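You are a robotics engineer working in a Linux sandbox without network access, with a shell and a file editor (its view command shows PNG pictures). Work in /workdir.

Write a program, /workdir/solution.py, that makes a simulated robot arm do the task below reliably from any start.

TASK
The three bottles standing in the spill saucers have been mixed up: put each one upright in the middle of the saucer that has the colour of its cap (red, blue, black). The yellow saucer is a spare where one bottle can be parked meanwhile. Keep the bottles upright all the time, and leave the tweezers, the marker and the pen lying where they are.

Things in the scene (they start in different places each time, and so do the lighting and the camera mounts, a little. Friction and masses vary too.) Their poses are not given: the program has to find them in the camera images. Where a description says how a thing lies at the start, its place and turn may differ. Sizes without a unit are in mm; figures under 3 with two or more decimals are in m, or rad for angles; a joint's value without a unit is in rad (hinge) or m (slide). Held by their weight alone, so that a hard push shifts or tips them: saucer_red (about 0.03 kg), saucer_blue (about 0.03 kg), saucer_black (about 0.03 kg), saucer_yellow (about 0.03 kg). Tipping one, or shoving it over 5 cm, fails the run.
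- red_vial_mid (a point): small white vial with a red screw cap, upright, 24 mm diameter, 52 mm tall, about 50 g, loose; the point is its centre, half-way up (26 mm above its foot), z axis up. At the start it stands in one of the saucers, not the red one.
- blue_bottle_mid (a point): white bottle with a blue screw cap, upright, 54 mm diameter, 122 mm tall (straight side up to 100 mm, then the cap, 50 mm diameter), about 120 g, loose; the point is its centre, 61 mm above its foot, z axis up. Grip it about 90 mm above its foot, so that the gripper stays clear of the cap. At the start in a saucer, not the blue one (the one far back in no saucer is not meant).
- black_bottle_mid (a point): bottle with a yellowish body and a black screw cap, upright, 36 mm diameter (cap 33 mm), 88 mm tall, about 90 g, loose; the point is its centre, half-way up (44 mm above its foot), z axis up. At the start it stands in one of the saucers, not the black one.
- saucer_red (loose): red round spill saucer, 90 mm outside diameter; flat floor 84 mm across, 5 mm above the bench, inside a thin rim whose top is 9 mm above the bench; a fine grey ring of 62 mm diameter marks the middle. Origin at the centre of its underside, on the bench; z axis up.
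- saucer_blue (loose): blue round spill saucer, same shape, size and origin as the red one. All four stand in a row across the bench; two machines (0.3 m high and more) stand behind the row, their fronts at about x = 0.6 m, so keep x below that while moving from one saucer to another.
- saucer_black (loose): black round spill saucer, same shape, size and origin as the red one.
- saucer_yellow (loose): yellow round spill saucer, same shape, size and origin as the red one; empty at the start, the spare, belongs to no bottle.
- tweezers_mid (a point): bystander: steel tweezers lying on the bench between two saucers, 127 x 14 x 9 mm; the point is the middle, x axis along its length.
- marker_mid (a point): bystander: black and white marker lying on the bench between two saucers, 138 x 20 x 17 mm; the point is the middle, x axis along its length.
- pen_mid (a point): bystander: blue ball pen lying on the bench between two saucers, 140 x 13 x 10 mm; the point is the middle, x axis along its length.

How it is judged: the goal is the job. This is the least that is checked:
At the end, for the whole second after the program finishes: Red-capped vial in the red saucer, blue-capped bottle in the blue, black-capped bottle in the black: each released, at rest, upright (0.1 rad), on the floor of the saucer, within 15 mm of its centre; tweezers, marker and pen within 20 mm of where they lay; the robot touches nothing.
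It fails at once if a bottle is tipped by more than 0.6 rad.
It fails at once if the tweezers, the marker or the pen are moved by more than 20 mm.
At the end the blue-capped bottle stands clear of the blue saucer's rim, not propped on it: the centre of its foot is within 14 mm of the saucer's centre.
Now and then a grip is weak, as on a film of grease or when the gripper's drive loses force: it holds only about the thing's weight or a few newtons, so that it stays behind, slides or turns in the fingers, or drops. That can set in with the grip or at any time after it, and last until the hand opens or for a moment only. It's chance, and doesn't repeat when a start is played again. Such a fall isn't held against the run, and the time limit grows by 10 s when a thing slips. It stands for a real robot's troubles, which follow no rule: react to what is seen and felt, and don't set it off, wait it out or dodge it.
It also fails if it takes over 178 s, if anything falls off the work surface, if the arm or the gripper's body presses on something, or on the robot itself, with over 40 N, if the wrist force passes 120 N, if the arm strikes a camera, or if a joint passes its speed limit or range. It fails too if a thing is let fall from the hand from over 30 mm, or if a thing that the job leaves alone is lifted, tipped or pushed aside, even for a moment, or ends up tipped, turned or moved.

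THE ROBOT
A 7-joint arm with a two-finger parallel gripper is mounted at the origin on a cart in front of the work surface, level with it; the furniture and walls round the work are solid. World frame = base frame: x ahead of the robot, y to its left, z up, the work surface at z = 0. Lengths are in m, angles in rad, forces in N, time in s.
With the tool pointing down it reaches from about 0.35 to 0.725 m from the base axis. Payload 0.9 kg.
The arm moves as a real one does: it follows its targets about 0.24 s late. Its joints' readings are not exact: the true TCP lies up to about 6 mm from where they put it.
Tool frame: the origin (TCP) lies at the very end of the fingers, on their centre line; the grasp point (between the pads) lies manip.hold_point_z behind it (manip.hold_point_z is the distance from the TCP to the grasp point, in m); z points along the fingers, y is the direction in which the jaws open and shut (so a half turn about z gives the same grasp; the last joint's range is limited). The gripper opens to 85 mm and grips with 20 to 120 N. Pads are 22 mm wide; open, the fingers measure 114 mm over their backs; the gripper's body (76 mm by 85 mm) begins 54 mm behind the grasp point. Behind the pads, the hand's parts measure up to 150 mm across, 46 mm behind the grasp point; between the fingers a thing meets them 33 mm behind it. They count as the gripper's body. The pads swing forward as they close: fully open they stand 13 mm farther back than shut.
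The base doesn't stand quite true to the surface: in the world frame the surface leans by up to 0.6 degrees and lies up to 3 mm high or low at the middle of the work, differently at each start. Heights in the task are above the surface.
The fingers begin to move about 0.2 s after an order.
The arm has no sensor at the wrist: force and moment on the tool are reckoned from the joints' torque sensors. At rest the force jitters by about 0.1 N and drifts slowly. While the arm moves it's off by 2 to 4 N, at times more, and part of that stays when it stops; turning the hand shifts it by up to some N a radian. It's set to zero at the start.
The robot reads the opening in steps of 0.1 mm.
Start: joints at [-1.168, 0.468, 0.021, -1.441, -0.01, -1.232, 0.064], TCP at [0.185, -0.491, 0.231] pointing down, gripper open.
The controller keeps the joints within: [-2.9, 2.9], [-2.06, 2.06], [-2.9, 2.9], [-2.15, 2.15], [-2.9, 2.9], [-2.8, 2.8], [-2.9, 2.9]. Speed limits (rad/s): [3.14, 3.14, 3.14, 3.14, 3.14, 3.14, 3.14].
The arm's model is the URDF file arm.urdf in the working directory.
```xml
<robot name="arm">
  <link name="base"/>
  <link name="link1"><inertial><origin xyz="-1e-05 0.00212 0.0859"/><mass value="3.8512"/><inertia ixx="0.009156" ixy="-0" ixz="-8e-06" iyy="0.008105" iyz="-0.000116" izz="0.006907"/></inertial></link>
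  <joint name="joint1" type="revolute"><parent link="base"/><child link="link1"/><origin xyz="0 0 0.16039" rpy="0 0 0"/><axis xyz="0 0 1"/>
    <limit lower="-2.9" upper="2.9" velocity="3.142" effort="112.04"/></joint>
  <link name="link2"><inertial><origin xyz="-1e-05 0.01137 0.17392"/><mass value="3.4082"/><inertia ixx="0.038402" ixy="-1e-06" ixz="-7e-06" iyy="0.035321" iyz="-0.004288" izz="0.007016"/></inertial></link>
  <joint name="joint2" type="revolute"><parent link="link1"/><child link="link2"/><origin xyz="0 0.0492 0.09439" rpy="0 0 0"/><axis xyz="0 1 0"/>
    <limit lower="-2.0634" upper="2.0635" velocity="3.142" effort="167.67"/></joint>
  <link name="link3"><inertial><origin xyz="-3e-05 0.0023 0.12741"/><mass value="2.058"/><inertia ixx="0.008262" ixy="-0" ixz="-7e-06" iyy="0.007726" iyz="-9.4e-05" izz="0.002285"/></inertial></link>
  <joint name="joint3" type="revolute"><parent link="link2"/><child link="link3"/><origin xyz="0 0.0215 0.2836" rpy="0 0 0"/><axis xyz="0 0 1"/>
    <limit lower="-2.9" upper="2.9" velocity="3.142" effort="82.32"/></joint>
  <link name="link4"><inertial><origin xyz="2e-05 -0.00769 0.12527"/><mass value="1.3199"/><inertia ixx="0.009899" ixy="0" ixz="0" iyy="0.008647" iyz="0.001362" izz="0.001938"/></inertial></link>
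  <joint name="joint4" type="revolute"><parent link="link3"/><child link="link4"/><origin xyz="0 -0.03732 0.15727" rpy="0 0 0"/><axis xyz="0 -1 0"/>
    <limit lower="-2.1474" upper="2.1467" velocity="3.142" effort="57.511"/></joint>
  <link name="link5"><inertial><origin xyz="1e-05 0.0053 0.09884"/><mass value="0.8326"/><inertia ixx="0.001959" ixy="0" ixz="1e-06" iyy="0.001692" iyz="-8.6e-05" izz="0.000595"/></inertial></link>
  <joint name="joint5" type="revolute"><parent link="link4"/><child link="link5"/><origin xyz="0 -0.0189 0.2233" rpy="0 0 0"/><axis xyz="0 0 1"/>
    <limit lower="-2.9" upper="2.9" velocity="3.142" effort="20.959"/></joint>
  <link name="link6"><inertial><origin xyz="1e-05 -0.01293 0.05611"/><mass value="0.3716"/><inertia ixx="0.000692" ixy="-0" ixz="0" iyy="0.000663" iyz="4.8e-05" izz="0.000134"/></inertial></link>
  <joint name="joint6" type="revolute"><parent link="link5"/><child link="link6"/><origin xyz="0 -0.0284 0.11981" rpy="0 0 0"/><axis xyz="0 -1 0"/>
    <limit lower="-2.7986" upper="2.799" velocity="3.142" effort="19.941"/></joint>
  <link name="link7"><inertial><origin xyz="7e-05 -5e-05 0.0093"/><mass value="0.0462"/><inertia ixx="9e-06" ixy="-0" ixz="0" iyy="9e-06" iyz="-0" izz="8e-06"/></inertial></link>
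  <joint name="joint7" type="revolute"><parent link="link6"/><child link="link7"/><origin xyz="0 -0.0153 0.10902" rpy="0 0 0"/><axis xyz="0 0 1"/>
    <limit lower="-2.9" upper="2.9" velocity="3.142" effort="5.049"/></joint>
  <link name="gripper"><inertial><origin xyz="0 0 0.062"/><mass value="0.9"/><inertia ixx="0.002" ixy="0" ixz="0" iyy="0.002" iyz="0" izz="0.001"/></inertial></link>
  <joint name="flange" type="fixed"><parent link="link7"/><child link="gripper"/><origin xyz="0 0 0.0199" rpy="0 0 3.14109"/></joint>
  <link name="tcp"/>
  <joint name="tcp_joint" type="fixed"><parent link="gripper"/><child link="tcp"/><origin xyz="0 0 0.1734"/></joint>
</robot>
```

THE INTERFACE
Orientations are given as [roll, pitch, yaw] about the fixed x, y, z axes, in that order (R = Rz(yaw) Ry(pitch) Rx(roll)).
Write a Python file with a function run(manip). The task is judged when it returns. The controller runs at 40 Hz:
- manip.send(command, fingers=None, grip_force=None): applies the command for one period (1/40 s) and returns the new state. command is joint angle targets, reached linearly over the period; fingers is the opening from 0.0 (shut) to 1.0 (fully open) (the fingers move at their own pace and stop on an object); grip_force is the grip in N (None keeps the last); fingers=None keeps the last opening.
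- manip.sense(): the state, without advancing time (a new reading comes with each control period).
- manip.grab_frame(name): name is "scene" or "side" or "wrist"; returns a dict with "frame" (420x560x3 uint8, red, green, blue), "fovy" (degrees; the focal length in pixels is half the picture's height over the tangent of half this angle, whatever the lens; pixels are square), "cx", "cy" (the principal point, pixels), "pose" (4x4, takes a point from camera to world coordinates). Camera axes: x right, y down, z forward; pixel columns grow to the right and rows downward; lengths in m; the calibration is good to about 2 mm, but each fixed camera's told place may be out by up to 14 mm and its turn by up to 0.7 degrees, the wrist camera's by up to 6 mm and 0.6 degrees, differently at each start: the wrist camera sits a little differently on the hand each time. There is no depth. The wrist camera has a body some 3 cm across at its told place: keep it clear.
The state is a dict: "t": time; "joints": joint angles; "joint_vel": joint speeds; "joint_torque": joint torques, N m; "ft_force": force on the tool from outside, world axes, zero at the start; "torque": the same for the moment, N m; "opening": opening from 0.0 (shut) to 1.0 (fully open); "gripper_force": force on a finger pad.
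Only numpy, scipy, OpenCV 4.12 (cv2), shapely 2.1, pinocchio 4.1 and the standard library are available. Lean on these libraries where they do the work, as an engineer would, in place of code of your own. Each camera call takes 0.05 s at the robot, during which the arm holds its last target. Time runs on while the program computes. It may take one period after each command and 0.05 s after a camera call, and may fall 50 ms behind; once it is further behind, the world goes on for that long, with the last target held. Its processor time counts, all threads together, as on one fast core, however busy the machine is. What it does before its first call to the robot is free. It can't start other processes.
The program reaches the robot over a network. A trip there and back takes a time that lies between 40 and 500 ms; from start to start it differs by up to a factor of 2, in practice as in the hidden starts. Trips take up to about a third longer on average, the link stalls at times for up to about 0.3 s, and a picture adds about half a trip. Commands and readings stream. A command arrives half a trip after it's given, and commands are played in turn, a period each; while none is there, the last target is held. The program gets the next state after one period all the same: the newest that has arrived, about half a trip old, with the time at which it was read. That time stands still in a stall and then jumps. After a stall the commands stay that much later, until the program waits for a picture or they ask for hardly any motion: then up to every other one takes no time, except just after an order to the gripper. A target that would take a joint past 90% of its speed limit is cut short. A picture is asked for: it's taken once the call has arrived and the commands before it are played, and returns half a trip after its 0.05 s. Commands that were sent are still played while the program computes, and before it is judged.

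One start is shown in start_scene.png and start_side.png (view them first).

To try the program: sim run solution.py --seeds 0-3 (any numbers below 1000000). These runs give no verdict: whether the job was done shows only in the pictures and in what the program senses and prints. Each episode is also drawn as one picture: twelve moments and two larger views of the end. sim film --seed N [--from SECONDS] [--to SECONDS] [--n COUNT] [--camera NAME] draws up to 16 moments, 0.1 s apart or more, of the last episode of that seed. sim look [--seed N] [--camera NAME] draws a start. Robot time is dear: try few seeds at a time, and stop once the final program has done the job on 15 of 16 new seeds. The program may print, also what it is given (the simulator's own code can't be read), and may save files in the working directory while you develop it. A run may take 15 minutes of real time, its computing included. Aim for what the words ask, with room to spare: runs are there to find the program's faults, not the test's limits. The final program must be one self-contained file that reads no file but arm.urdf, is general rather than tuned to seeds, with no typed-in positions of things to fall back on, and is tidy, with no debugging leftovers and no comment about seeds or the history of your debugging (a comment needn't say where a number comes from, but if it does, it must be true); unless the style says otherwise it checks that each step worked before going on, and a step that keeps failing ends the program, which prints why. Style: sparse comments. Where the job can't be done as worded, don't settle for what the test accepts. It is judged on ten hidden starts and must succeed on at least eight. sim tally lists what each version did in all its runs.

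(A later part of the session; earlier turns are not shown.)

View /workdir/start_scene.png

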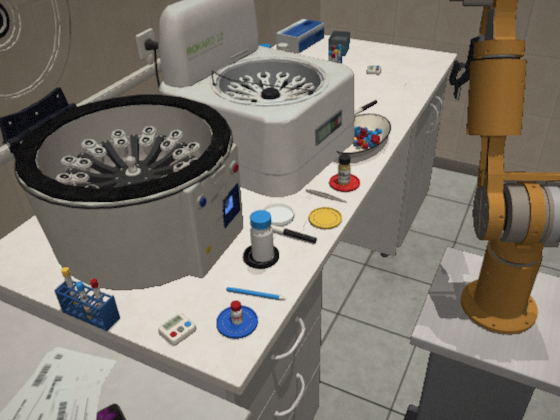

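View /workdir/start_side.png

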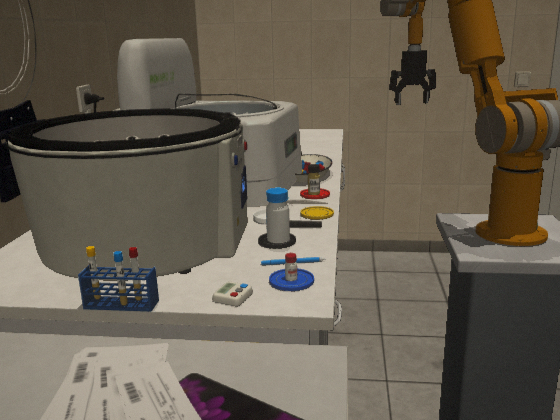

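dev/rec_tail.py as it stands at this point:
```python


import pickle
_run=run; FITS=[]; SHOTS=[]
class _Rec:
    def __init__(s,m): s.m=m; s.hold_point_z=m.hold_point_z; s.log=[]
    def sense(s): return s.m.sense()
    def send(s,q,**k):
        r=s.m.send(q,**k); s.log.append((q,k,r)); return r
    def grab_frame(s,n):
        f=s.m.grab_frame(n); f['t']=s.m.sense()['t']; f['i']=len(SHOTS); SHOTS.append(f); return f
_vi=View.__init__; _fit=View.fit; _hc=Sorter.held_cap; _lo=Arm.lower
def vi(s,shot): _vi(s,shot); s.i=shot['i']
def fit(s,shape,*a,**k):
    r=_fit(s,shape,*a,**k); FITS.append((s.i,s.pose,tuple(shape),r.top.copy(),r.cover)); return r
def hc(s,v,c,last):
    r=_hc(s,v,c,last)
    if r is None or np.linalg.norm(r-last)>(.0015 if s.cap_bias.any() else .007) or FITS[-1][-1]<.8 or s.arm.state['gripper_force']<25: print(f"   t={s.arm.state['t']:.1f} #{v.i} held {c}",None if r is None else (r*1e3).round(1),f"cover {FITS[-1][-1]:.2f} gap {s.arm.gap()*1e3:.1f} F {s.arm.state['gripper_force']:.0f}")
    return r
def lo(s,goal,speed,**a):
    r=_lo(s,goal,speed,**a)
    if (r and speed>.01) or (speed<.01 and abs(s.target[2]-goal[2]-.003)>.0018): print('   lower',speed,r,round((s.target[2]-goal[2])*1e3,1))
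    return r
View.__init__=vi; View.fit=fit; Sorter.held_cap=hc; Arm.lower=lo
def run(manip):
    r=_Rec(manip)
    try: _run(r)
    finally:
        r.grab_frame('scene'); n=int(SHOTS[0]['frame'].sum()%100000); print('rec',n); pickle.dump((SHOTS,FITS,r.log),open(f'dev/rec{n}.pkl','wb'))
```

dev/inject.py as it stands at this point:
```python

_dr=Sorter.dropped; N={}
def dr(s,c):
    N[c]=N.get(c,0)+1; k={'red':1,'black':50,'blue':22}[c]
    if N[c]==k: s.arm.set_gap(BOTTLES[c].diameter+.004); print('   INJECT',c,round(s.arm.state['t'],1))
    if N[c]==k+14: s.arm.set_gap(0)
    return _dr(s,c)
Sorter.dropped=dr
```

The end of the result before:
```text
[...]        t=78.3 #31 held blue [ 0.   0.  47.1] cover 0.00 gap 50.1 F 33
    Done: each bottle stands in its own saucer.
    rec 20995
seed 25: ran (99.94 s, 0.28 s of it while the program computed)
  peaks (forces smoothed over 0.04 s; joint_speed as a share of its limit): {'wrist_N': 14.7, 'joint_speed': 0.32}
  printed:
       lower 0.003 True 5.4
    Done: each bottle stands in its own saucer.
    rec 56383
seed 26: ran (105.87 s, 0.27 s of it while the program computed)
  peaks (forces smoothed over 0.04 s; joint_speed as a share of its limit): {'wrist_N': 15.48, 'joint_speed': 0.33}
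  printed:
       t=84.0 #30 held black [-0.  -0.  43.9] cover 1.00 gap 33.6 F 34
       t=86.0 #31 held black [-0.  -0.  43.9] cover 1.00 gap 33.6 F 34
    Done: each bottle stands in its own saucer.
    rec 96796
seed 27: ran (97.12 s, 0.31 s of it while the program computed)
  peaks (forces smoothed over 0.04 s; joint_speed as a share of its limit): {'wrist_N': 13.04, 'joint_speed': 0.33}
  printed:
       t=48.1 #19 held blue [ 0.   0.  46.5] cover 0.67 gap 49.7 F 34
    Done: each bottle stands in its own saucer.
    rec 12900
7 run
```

```bash
cd /workdir; python3 -c "
import pickle,cv2,numpy as np
I=[]
for n in (10315,51023,80016,82641,20995,56383,96796,12900):
    S=pickle.load(open(f'dev/rec{n}.pkl','rb'))[0]; a,b=[S[i]['frame'][100:360,150:420,::-1] for i in (0,-1)]
    I.append(np.hstack([b,cv2.convertScaleAbs(cv2.absdiff(a,b),alpha=2)]))
I.append(I[0]*0)
cv2.imwrite('dev/r0.png',np.vstack([np.hstack(I[i:i+3]) for i in (0,3,6)]))"
sed -i "s/{'red':1,'black':50,'blue':22}/{'red':-99,'black':1,'blue':1}/" dev/inject.py; cat solution.py dev/rec_tail.py dev/inject.py > dev/drop.py; sim run dev/drop.py --seeds 6; cat solution.py
```

View /workdir/dev/r0.png

```text
seed 6: ran (128.1 s, 0.33 s of it while the program computed)
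  peaks (forces smoothed over 0.04 s; joint_speed as a share of its limit): {'wrist_N': 16.65, 'joint_speed': 0.33}
  printed:
       INJECT blue 21.6
    blue-capped bottle: it fell on the way
    blue-capped bottle in the yellow saucer, 1.1 mm off centre
       INJECT black 54.6
    black-capped bottle: it fell on the way
    black-capped bottle in the black saucer, 0.5 mm off centre
    red-capped bottle in the red saucer, 0.8 mm off centre
    blue-capped bottle in the blue saucer, 0.5 mm off centre
    Final check:
    blue-capped bottle in the blue saucer, 0.4 mm off centre
    red-capped bottle in the red saucer, 0.9 mm off centre
    black-capped bottle in the black saucer, 0.7 mm off centre
    Done: each bottle stands in its own saucer.
    rec 38482
seed 6 drawn, picture: /workdir/pics/film_37_6.png
1 run
"""Sort three bottles into the saucers that match their caps, using the yellow one as a spare."""
from collections import namedtuple

import cv2
import numpy as np
import pinocchio as pin
from scipy.ndimage import gaussian_filter1d
from scipy.optimize import least_squares
from shapely import LineString, Point

cv2.setNumThreads(1)

RATE = 40
JAW_SPAN = 0.085
GRIP_FORCE = 32.0
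TRAVEL_Z = 0.17
WORK_AREA = ((0.36, 0.60), (-0.50, 0.50))
FLOOR_HEIGHT = 0.005
RIM_HEIGHT = 0.009
CLUTTER_HEIGHT = 0.017
CLEARANCE = 0.04
LIFT = 0.06  # takes the fingertips above a bottle that stays behind or falls
JAW_MARGIN = 0.03
CENTRED = 0.006
ATTEMPTS = 5

# A cylinder is placed by the centre of its top face; its size is that of its outline in pictures.
Cylinder = namedtuple("Cylinder", "colour radius height")
Bottle = namedtuple("Bottle", "cap diameter height grip_height")
Fit = namedtuple("Fit", "top cover")
SAUCERS = {c: Cylinder(c, 0.0443, 0.005) for c in ("red", "blue", "yellow", "black")}
BOTTLES = {
    "red": Bottle(Cylinder("red", 0.0105, 0.012), 0.024, 0.052, 0.029),
    "blue": Bottle(Cylinder("cyan", 0.0244, 0.022), 0.054, 0.122, 0.093),
    "black": Bottle(Cylinder("black", 0.0162, 0.017), 0.036, 0.088, 0.060),
}

UP = np.array([0.0, 0.0, 1.0])
ANGLES = np.linspace(0, 2 * np.pi, 72, endpoint=False)
CIRCLE = np.c_[np.cos(ANGLES), np.sin(ANGLES), np.zeros_like(ANGLES)]
ALL_ROUND = CIRCLE[:, :2]
CLEAR_OF_HAND = ALL_ROUND[ALL_ROUND[:, 1] < -0.5]  # outline directions of a held cap

# How far a fit may stray from its guess along x, y and z.
FREE = np.array([0.02, 0.02, 0.01])
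LEVEL = np.array([0.02, 0.02, 1e-6])
PLUMB = np.array([1e-6, 1e-6, 0.02])


class Failure(Exception):
    """The job can't go on."""


class Mishap(Exception):
    """A try at moving a bottle went wrong, and may be repeated."""


def sample(image, pixels):
    pixels = pixels.astype(np.float32)
    return cv2.remap(image, pixels[..., 0], pixels[..., 1], cv2.INTER_LINEAR,
                     borderMode=cv2.BORDER_REPLICATE)


def falling_edges(image, pixels, normals, reach):
    """Place and size of the steepest drop in the image along each normal."""
    step = 0.25
    offsets = np.arange(-reach - 3, reach + 3, step)
    profiles = sample(image, pixels[:, None] + normals[:, None] * offsets[:, None])
    slopes = gaussian_filter1d(profiles, 0.8 / step, axis=1, order=1)
    pad = int(2.5 / step)
    best = slopes[:, pad:-pad].argmin(axis=1) + pad
    rows = np.arange(len(pixels))
    drops = profiles[rows, best - pad] - profiles[rows, best + pad]
    return pixels + normals * offsets[best, None], drops


class View:
    """A picture and the camera that took it."""

    def __init__(self, shot):
        self.rgb = shot["frame"].astype(np.float32)
        self.pose = np.array(shot["pose"])
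        self.focal = self.rgb.shape[0] / 2 / np.tan(np.radians(shot["fovy"]) / 2)
        self.centre = np.array([shot["cx"], shot["cy"]])
        self.maps = {}

    def project(self, points, pose=None):
        pose = self.pose if pose is None else pose
        local = (points - pose[:3, 3]) @ pose[:3, :3]
        return self.centre + self.focal * local[..., :2] / np.maximum(local[..., 2:], 1e-3)

    def likeness(self, colour):
        """How much each pixel looks like the colour, from 0 to 1."""
        if colour not in self.maps:
            r, g, b = cv2.split(self.rgb)
            high, low = np.maximum(np.maximum(r, g), b), np.minimum(np.minimum(r, g), b)
            if colour == "black":
                value = 1 - (high + 1.5 * (high - low)) / np.percentile(high[::6, ::6], 90)
            elif colour == "red":
                value = (r - np.maximum(g, b)) / (high + 15)
            elif colour == "blue":
                value = (b - r) / (high + 15)
            elif colour == "cyan":
                value = 1.4 * (g - r - np.abs(b - g) / 2) / (high + 15)
            else:
                value = (np.minimum(r, g) - b - np.abs(r - g) / 2) / (high + 15)
            self.maps[colour] = cv2.GaussianBlur(np.clip(value, 0, 1).astype(np.float32), (0, 0), 0.7)
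        return self.maps[colour]

    def search(self, shape, area, z, cell=0.002):
        """Best match for the shape's top face at height z in an area, and its contrast."""
        band = min(0.009, 0.6 * shape.radius)
        n = int((shape.radius + band) / cell) + 2
        axes = [np.arange(low - n * cell, high + (n + 1) * cell, cell) for low, high in area]
        grid = np.stack(np.meshgrid(*axes, [z], indexing="ij"), axis=-1)[:, :, 0]
        plan = sample(self.likeness(shape.colour), self.project(grid))
        beyond = np.hypot(*np.mgrid[-n:n + 1, -n:n + 1]) * cell - shape.radius
        inner = (beyond < -0.001) & (beyond > -0.001 - band)
        outer = (beyond > 0.002) & (beyond < 0.002 + band)
        score = cv2.filter2D(plan, -1, inner / inner.sum() - outer / outer.sum())[n:-n, n:-n]
        i, j = np.unravel_index(score.argmax(), score.shape)
        return grid[i + n, j + n], float(score[i, j])

    def fit(self, shape, guess, spread, reach=0.006, normals=ALL_ROUND):
        """Fit an upright cylinder's outline to colour edges; cover is the share of it found."""
        rim = shape.radius * CIRCLE
        hull = np.vstack([rim, rim - shape.height * UP])
        scale = self.focal / np.linalg.norm(guess - self.pose[:3, 3])
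        tolerance = max(1.0, 0.0006 * scale)

        def misses(top):
            return (normals @ self.project(top + hull).T).max(axis=1) - (normals * edges).sum(axis=1)

        def residuals(top):
            m = misses(top)[seen] / (tolerance / 2)
            return np.r_[m / np.sqrt(1 + np.abs(m) + (m / 3) ** 2), (top - guess) / spread]

        top = np.array(guess, float)
        for width in (reach, reach / 2, reach / 4):
            pixels = self.project(top + hull)
            outline = pixels[(normals @ pixels.T).argmax(axis=1)]
            edges, drops = falling_edges(self.likeness(shape.colour), outline, normals,
                                         max(2.0, width * scale))
            seen = drops > 0.13
            top = least_squares(residuals, top, x_scale=1e-3, max_nfev=12).x
        return Fit(top, float(np.mean(seen & (np.abs(misses(top)) < tolerance))))


def around(point, reach):
    return [(c - reach, c + reach) for c in point[:2]]


# Edges of the open pads as the wrist camera sees them, in mm in the tool frame:
# the two ends, and a direction from the edge's light side to its dark side.
PAD_EDGES = [
    ((11, -43.6, -21), (11, -43.6, -44), (0, 1, 0)),
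    ((11, 43.6, -21), (11, 43.6, -44), (0, -1, 0)),
    ((11, -43, -17.9), (11, -47, -17.9), (0, 0, -1)),
    ((11, 43, -17.9), (11, 47, -17.9), (0, 0, -1)),
    ((4, -42.3, -13.4), (-7, -42.3, -13.4), (0, -1, 0)),
    ((4, 42.3, -13.4), (-7, 42.3, -13.4), (0, 1, 0)),
    ((-11, -42.3, -21), (-11, -42.3, -42), (1, 0, 0)),
]


def find_mount(views, told):
    """Wrist camera pose in the tool frame, from the open pads in several pictures."""
    image = np.log(np.mean([v.rgb[..., 1] for v in views], axis=0) + 10)
    image = cv2.GaussianBlur(image, (0, 0), 0.7)
    project = views[0].project
    points = np.array([np.linspace(a, b, 10) for a, b, _ in PAD_EDGES]) / 1000
    pixels = project(points, told)
    darker = project(points + np.array([[d] for _, _, d in PAD_EDGES]) / 1000, told) - pixels
    normals = np.gradient(pixels, axis=1)[..., ::-1] * [1, -1]
    normals *= (normals * darker).sum(axis=-1, keepdims=True)
    points, normals = points.reshape(-1, 3), normals.reshape(-1, 2)
    normals /= np.linalg.norm(normals, axis=1, keepdims=True)

    shifts = np.mgrid[-8:8.1:0.67, -8:8.1:0.67, -6:6.1:1.5].reshape(3, -1).T / 1000
    pixels = project(points - shifts[:, None], told)
    contrast = sample(image, pixels - 1.5 * normals) - sample(image, pixels + 1.5 * normals)
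    change = np.r_[shifts[np.minimum(contrast, 0.6).sum(axis=1).argmax()], 0, 0, 0]

    def mount(change):
        pose = told.copy()
        pose[:3, 3] += change[:3]
        pose[:3, :3] = pin.exp3(change[3:]) @ told[:3, :3]
        return pose

    def misses(change):
        return ((project(points, mount(change)) - edges) * normals).sum(axis=1)

    for reach in (4, 2):
        edges, drops = falling_edges(image, project(points, mount(change)), normals, reach)
        seen = drops > 0.15
        change = least_squares(lambda c: np.r_[misses(c)[seen] / 0.8, c / 0.004], change,
                               loss="soft_l1", x_scale=1e-3).x
    if np.mean(seen & (np.abs(misses(change)) < 1.5)) < 0.65:
        raise Failure("the finger pads weren't found in the wrist pictures")
    return mount(change)


def posture(point):
    """Tool yaw and joint 3 angle for working at a point.

    The hand's flat side faces the machines and its camera the robot; swinging the elbow out
    keeps joint 7 within its range.
    """
    return np.array([max(np.arctan2(point[1], point[0]), -0.15) - np.pi, -1.0])


class Arm:
    """Straight-line motion of the TCP, with the tool pointing down."""

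    MOVING_JOINTS = [0, 1, 3, 4, 5, 6]

    def __init__(self, manip):
        self.model = pin.buildModelFromUrdf("arm.urdf")
        self.data = self.model.createData()
        self.frame = self.model.getFrameId("tcp")
        self.manip = manip
        self.state = manip.sense()
        self.joints = np.array(self.state["joints"])
        pose = self.pose()
        self.target = pose[:3, 3]
        self.yaw = np.arctan2(pose[1, 0], pose[0, 0])

    def pose(self, joints=None):
        joints = self.state["joints"] if joints is None else joints
        pin.framesForwardKinematics(self.model, self.data, np.asarray(joints))
        return self.data.oMf[self.frame].homogeneous.copy()

    def step(self, target, yaw, swivel):
        rotation = pin.rpy.rpyToMatrix(np.pi, 0.0, yaw)
        joints = self.joints.copy()
        joints[2] = swivel
        for _ in range(10):
            pose = self.pose(joints)
            error = np.r_[target - pose[:3, 3], pin.log3(rotation @ pose[:3, :3].T)]
            if np.abs(error).max() < 1e-5:
                break
            jacobian = pin.computeFrameJacobian(self.model, self.data, joints, self.frame,
                                                pin.LOCAL_WORLD_ALIGNED)
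            joints[self.MOVING_JOINTS] += np.linalg.solve(jacobian[:, self.MOVING_JOINTS], error)
        if np.abs(error).max() > 1e-4 or np.any(np.abs(joints) > self.model.upperPositionLimit - 0.02):
            raise Failure(f"the arm can't reach {np.round(target, 3)}")
        self.joints, self.target, self.yaw = joints, np.array(target), yaw
        self.state = self.manip.send(joints)

    def hold(self, seconds):
        for _ in range(round(seconds * RATE)):
            self.state = self.manip.send(self.joints)

    def move(self, *waypoints, speed=0.25, ramp=0.5, stop=None):
        """Follow the waypoints with rounded corners; False if stop() cut the move short."""
        corners = np.array([np.r_[self.target, self.yaw, self.joints[2]],
                            *(np.r_[w, posture(w)] for w in waypoints)])
        legs = np.linalg.norm(np.diff(corners, axis=0) * [1, 1, 1, 0.2, 0.3], axis=1)
        along = np.r_[0, np.cumsum(legs + 1e-9)]
        ticks = np.linspace(0, along[-1], int(along[-1] / speed * RATE) + 2)
        window = np.hanning(round(ramp * RATE) + 2)[1:-1]
        path = [np.convolve(np.pad(np.interp(ticks, along, c), len(window) - 1, "edge"),
                            window / window.sum(), "valid") for c in corners.T]
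        for point in np.transpose(path):
            self.step(point[:3], *point[3:])
            if stop and stop():
                return False
        return True

    def wait(self, done, timeout=2.5):
        for _ in range(round(timeout * RATE)):
            if done():
                return True
            self.hold(1 / RATE)
        return False

    def lower(self, goal, speed, ramp, limit):
        """Move to the goal, but stay where the hand meets a push from below; True if it did."""
        resting = self.state["ft_force"][2]

        def pushed():
            return self.state["ft_force"][2] - resting > limit

        if self.move(goal, speed=speed, ramp=ramp, stop=pushed):
            self.wait(lambda: pushed() or self.pose()[2, 3] < goal[2] + 0.0003)
        if not pushed():
            return False
        self.move(self.pose()[:3, 3], ramp=0.1)
        return True

    def gap(self):
        return self.state["opening"] * JAW_SPAN

    def set_gap(self, gap):
        self.state = self.manip.send(self.joints, fingers=min(gap / JAW_SPAN, 1.0),
                                     grip_force=GRIP_FORCE)


class Sorter:
    def __init__(self, manip):
        self.manip = manip
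        self.arm = Arm(manip)
        self.correction = np.eye(4)  # from the wrist camera's told pose to its real one
        self.mount = None
        self.cap_bias = np.zeros(3)  # error of the in-hand cap fit, found at each grip
        self.floors = {}  # middle of each saucer's floor
        self.feet = {}  # middle of each bottle's foot

    def look(self, pause=0.5):
        self.arm.hold(pause)
        view = View(self.manip.grab_frame("wrist"))
        view.pose = view.pose @ self.correction
        self.arm.state = self.manip.sense()
        return view

    def hover(self, point):
        arm = self.arm
        if arm.target[2] < TRAVEL_Z - 0.001:
            arm.move(np.r_[arm.target[:2], TRAVEL_Z])
        if np.linalg.norm(arm.target[:2] - point[:2]) > 0.003:
            arm.move(np.r_[point[:2], TRAVEL_Z], speed=0.3)

    def survey(self):
        scene = View(self.manip.grab_frame("scene"))
        for colour, saucer in SAUCERS.items():
            self.floors[colour], contrast = scene.search(saucer, WORK_AREA, FLOOR_HEIGHT, 0.003)
            if contrast < 0.1:
                raise Failure(f"the scene camera shows no {colour} saucer")
        first = self.look(0)
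        views = {}
        for colour in sorted(SAUCERS, key=lambda c: self.floors[c][1]):
            self.hover(self.floors[colour] - [0.01, 0, 0])
            views[colour] = self.look()
        told = np.linalg.inv(self.arm.pose()) @ self.look(0.2).pose
        self.mount = find_mount([first, *views.values()], told)
        self.correction = np.linalg.inv(told) @ self.mount
        for colour, view in views.items():
            view.pose = view.pose @ self.correction
            area = around(self.floors[colour], 0.045)
            fit = view.fit(SAUCERS[colour], view.search(SAUCERS[colour], area, RIM_HEIGHT)[0], FREE)
            if fit.cover < 0.35:
                raise Failure(f"the wrist camera shows no {colour} saucer")
            self.floors[colour] = fit.top - (RIM_HEIGHT - FLOOR_HEIGHT) * UP
        for colour in BOTTLES:
            feet = [self.spot(view, colour, self.floors[saucer], 0.03)
                    for saucer, view in views.items() if saucer != colour]
            feet = [foot for foot in feet if foot is not None]
            if len(feet) != 1:
                raise Failure(f"{len(feet)} bottles with a {colour} cap stand in the saucers")
            self.feet[colour] = feet[0]

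    def nearest_saucer(self, point):
        distance, colour = min((np.linalg.norm((point - f)[:2]), c) for c, f in self.floors.items())
        return colour, distance

    def ground(self, point):
        """The point on the bench or on a saucer's floor below the given one."""
        saucer, distance = self.nearest_saucer(point)
        on_bench = distance > SAUCERS[saucer].radius
        return np.r_[point[:2], self.floors[saucer][2] - FLOOR_HEIGHT * on_bench]

    def spot(self, view, colour, near, reach):
        """Foot of the bottle if it is seen standing within reach of a point, else None."""
        bottle = BOTTLES[colour]
        guess, _ = view.search(bottle.cap, around(near, reach), near[2] + bottle.height)
        fit = view.fit(bottle.cap, guess, FREE, 0.004)
        too_high = fit.top[2] - self.ground(fit.top)[2] - bottle.height
        if fit.cover < 0.6 or abs(too_high) > 0.016:
            return None
        ray = fit.top - view.pose[:3, 3]
        return self.ground(fit.top - ray * too_high / ray[2])

    def spot_at_home(self, view, colour):
        """Like spot, in the bottle's own saucer, where the cap shows only against the body."""
        bottle, floor = BOTTLES[colour], self.floors[colour]
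        top = floor + bottle.height * UP
        footward = view.project(floor) - view.project(top)
        normals = ALL_ROUND[ALL_ROUND @ footward > 0.3 * np.linalg.norm(footward)]
        room = SAUCERS[colour].radius - bottle.diameter / 2
        shifts = np.mgrid[-3:4, -3:4, 0:1].reshape(3, -1).T * 0.008
        for shift in sorted(shifts, key=np.linalg.norm):
            fit = view.fit(bottle.cap, top + shift, LEVEL, 0.005, normals)
            if fit.cover > 0.75 and np.linalg.norm(fit.top - top) < room:
                return self.ground(fit.top)
        return None

    def locate(self, colour):
        near = self.feet[colour]
        blends_in = BOTTLES[colour].cap.colour == SAUCERS[colour].colour
        for shift in (0, 0.06, -0.06):
            self.hover(near + [0, shift, 0])
            view = self.look()
            foot = None
            if blends_in and np.linalg.norm(near - self.floors[colour]) < 0.07:
                foot = self.spot_at_home(view, colour)
            for reach in (0.015, 0.05, 0.1):
                if foot is None:
                    foot = self.spot(view, colour, near, reach)
            if foot is not None:
                self.feet[colour] = foot
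                self.track_saucer(view, self.nearest_saucer(foot)[0])
                return
        raise Failure(f"the {colour}-capped bottle isn't standing near {np.round(near[:2], 3)}")

    def track_saucer(self, view, colour):
        rim = self.floors[colour] + (RIM_HEIGHT - FLOOR_HEIGHT) * UP
        fit = view.fit(SAUCERS[colour], rim, LEVEL, 0.008)
        if fit.cover > 0.35:
            self.floors[colour][:2] = fit.top[:2]

    def tcp_in(self, view):
        return (view.pose @ np.linalg.inv(self.mount))[:3, 3]

    def held_cap(self, view, colour, last):
        """Offset from the TCP to the top of the held bottle's cap, or None if it is gone."""
        if not self.holding(colour):
            return None
        origin = self.tcp_in(view) + self.cap_bias
        best = Fit(origin + last, 0.5)
        for slide in np.arange(0, max(last[2], 0.01), 0.007):
            fit = view.fit(BOTTLES[colour].cap, origin + last - slide * UP, PLUMB, 0.003, CLEAR_OF_HAND)
            best = max(best, fit, key=lambda f: f.cover)
            if best.cover > 0.8:
                break
        return best.top - origin

    def holding(self, colour):
        return self.arm.gap() > BOTTLES[colour].diameter / 2

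    def release(self, colour):
        arm, diameter = self.arm, BOTTLES[colour].diameter
        for gap in np.linspace(diameter - 0.002, diameter + 0.006, 10):
            arm.set_gap(gap)
        arm.set_gap(diameter + JAW_MARGIN)
        if not arm.wait(lambda: arm.gap() > diameter + 0.008):
            raise Failure("the gripper doesn't open")
        self.hover(arm.target)

    def set_down(self, colour, cap, place):
        """Lower the held bottle until its foot is felt or seen to stand at the place."""
        arm, height = self.arm, BOTTLES[colour].height
        for _ in range(3):
            goal = place + height * UP - cap
            high = arm.target[2] > goal[2] + 0.004
            felt = high and arm.lower(goal + 0.0025 * UP, speed=0.05, ramp=0.4, limit=9)
            felt = felt or arm.lower(goal - 0.003 * UP, speed=0.003, ramp=0.1, limit=2.5)
            cap = self.held_cap(self.look(0.1), colour, cap)
            if cap is None or arm.target[2] + cap[2] - height - place[2] < (0.01 if felt else 0.002):
                break
            if felt:
                arm.move(arm.target + 0.003 * UP, ramp=0.2)
                arm.hold(1.0)
        else:
            raise Failure(f"the {colour}-capped bottle doesn't touch down")
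        self.feet[colour] = place.copy()

    def carry_height(self, colour, start, end, feet):
        """Height of the foot that clears everything along the way."""
        way = LineString([start[:2], end[:2]])
        tops = [foot[2] + BOTTLES[other].height + CLEARANCE for other, foot in feet.items()
                if other != colour and way.distance(Point(foot[:2])) < 0.11]
        return max(start[2] + LIFT, end[2] + LIFT, *tops)

    def pick(self, colour):
        """Grip and lift the bottle; returns the offset from the TCP to its cap."""
        arm, bottle, foot = self.arm, BOTTLES[colour], self.feet[colour]
        grasp = foot + (bottle.grip_height - self.manip.hold_point_z) * UP
        if self.nearest_saucer(foot)[1] > 0.02:
            grasp[2] = max(grasp[2], foot[2] + CLUTTER_HEIGHT + 0.003)
        arm.set_gap(bottle.diameter + JAW_MARGIN)
        self.hover(foot)
        if arm.lower(grasp, speed=0.1, ramp=0.6, limit=10):
            raise Mishap("the hand met something on the way down")
        arm.set_gap(0)
        view = self.look(0.8)
        if not arm.wait(lambda: -0.008 < arm.gap() - bottle.diameter < 0.003, 1.0):
            raise Mishap("the fingers didn't close on it")
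        gripped = foot + bottle.height * UP - grasp
        top = self.tcp_in(view) + gripped
        fit = view.fit(bottle.cap, top, LEVEL, 0.004, CLEAR_OF_HAND)
        if fit.cover < 0.4:
            raise Mishap("it sits askew in the fingers")
        self.cap_bias = fit.top - top

        for lift in (0.01, LIFT):
            arm.move(grasp + lift * UP, speed=0.08, ramp=0.4)
            cap = self.held_cap(self.look(0.4), colour, gripped)
            if cap is None:
                raise Mishap("it stayed behind")
            if abs(cap[2] - gripped[2]) > 0.003 or arm.state["gripper_force"] < GRIP_FORCE / 2:
                self.set_down(colour, cap, foot)
                raise Mishap("the grip was weak")
        return cap

    def deliver(self, colour, cap, saucer):
        arm, place = self.arm, self.floors[saucer]
        offset = BOTTLES[colour].height * UP - cap
        z = self.carry_height(colour, self.feet[colour], place, self.feet) + offset[2]
        above = place + offset + LIFT * UP
        arrived = arm.move(np.r_[arm.target[:2], z], np.r_[above[:2], z], above,
                           speed=0.2, ramp=0.6, stop=lambda: self.dropped(colour))
        if not arrived or arm.wait(lambda: self.dropped(colour), 0.5):
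            raise Mishap("it fell on the way")
        view = self.look(0)
        self.feet[colour] = place.copy()
        cap = self.held_cap(view, colour, cap)
        if cap is None:
            raise Mishap("it fell over the saucer")
        self.track_saucer(view, saucer)
        self.set_down(colour, cap, self.floors[saucer])

    def dropped(self, colour):
        """Whether the bottle has left the fingers; notes where it was last held."""
        if self.holding(colour):
            self.feet[colour] = self.ground(self.arm.pose()[:3, 3])
        return not self.holding(colour)

    def off_centre(self, colour, saucer):
        return np.linalg.norm((self.feet[colour] - self.floors[saucer])[:2])

    def transfer(self, colour, saucer):
        """Look at the bottle, and move it until it is seen in the middle of the saucer."""
        self.locate(colour)
        attempts = 0
        while self.off_centre(colour, saucer) > CENTRED:
            if attempts == ATTEMPTS:
                raise Failure(f"the {colour}-capped bottle won't go into the {saucer} saucer")
            attempts += 1
            try:
                self.deliver(colour, self.pick(colour), saucer)
            except Mishap as mishap:
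                print(f"{colour}-capped bottle: {mishap}")
            self.release(colour)
            self.locate(colour)
        miss = self.off_centre(colour, saucer) * 1000
        print(f"{colour}-capped bottle in the {saucer} saucer, {miss:.1f} mm off centre")

    def plan(self, places):
        """Moves that sort the bottles with the least carrying at height, and their cost."""
        misplaced = [c for c in BOTTLES if places[c] != c]
        if not misplaced:
            return 0.0, []
        moves = [(c, c) for c in misplaced if c not in places.values()]
        feet = {c: self.floors[s] for c, s in places.items()}
        options = []
        for colour, saucer in moves or [(c, "yellow") for c in misplaced]:
            start, end = feet[colour], self.floors[saucer]
            height = self.carry_height(colour, start, end, feet)
            cost, rest = self.plan({**places, colour: saucer})
            cost += height * (height + np.linalg.norm(end - start))
            options.append((cost, [(colour, saucer), *rest]))
        return min(options)

    def sort(self):
        self.survey()
        places = {c: self.nearest_saucer(foot)[0] for c, foot in self.feet.items()}
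        for colour, saucer in self.plan(places)[1]:
            self.transfer(colour, saucer)
        print("Final check:")
        for colour in sorted(BOTTLES, key=lambda c: abs(self.feet[c][1] - self.arm.target[1])):
            self.transfer(colour, colour)


def run(manip):
    try:
        Sorter(manip).sort()
        print("Done: each bottle stands in its own saucer.")
    except Failure as failure:
        print(f"Stopped: {failure}.")
```

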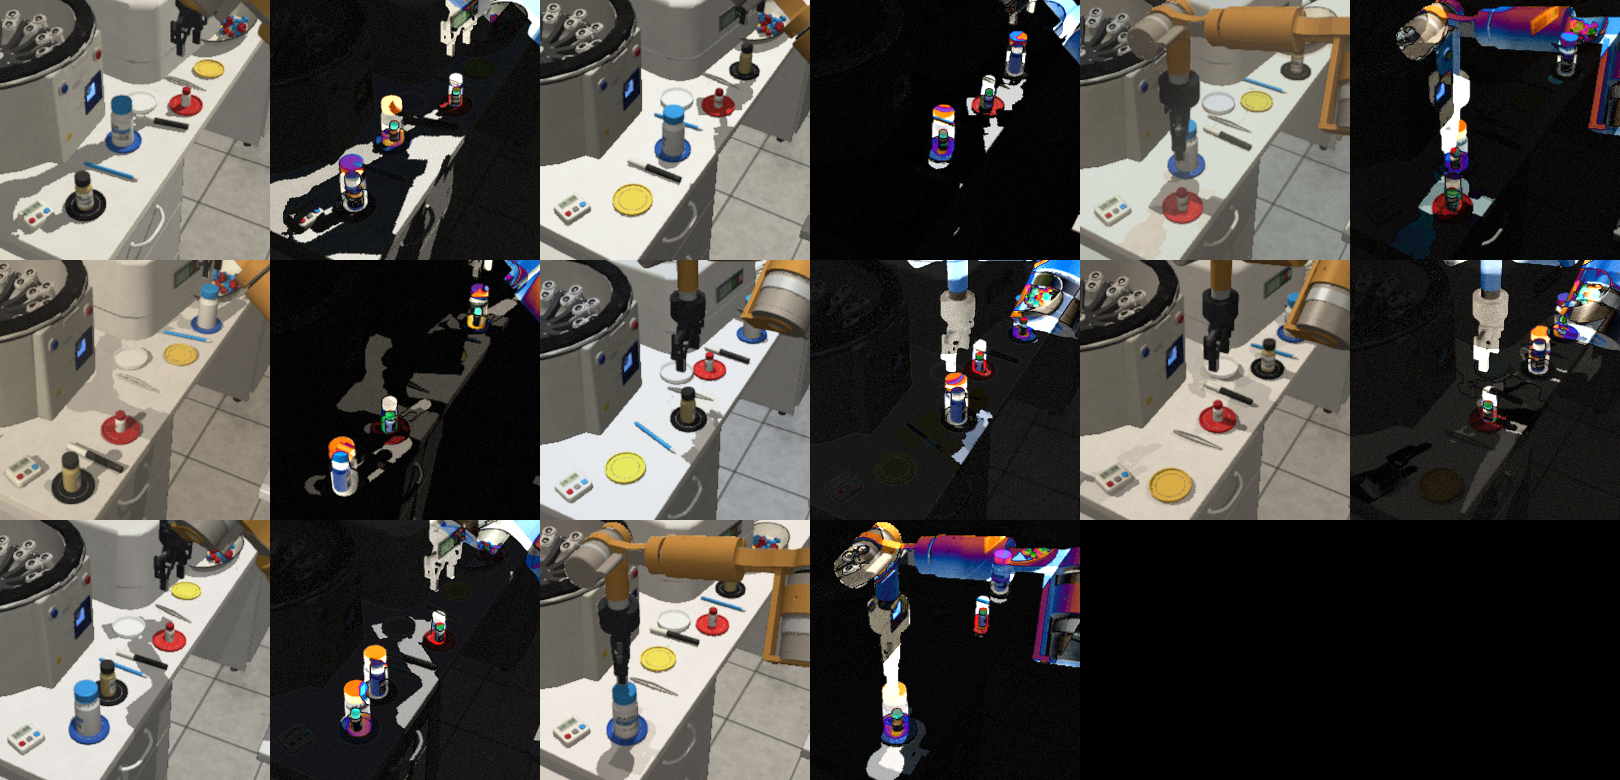

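```bash
cd /workdir; python3 - <<'E'
s=open('solution.py').read()
def rep(a,b):
    global s
    assert a in s,a
    s=s.replace(a,b)
rep('''        for gap in np.linspace(diameter - 0.002, diameter + 0.006, 10):
            arm.set_gap(gap)
''','''        if abs(arm.gap() - diameter) < 0.01:
            for gap in np.linspace(diameter - 0.002, diameter + 0.006, 10):
                arm.set_gap(gap)
''')
rep('''        first = self.look(0)
        views = {}
''','''        first = self.look(0)
        try:
            self.inspect(first, shift=[-0.01, 0, 0])
        except Failure as failure:
            print(f"Looking again: {failure}")
            self.inspect(first, shift=[0, 0.03, 0])

    def inspect(self, first, shift):
        """Look at each saucer from above, to calibrate the camera and measure what stands where."""
        self.correction = np.eye(4)
        views = {}
''')
rep("self.floors[colour] - [0.01, 0, 0]","self.floors[colour] + shift")
rep("best = Fit(origin + last, 0.5)\n","best = Fit(origin + last, 0.5)  # the last offset stands unless the cap is clearly seen\n")
rep('''            fit = view.fit(BOTTLES[colour].cap, origin + last - slide * UP, PLUMB, 0.003, CLEAR_OF_HAND)
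''','''            guess = origin + last - slide * UP
            fit = view.fit(BOTTLES[colour].cap, guess, PLUMB, 0.003, CLEAR_OF_HAND)
''')
open('solution.py','w').write(s)
E
sim run solution.py --seeds 100 > dev/f0.txt; cat dev/f0.txt; grep -q Done dev/f0.txt && sim run solution.py --seeds 101-107 | tee dev/f1.txt | grep -v -E "drawn|saucer, [01]\.. mm|Final|printed"
```

```text
seed 100: ran (23.37 s, 0.23 s of it while the program computed)
  peaks (forces smoothed over 0.04 s; joint_speed as a share of its limit): {'wrist_N': 0.98, 'joint_speed': 0.32}
  printed:
    Looking again: 0 bottles with a red cap stand in the saucers
    Stopped: 0 bottles with a red cap stand in the saucers.
seed 100 drawn, picture: /workdir/pics/film_38_100.png
1 run
```

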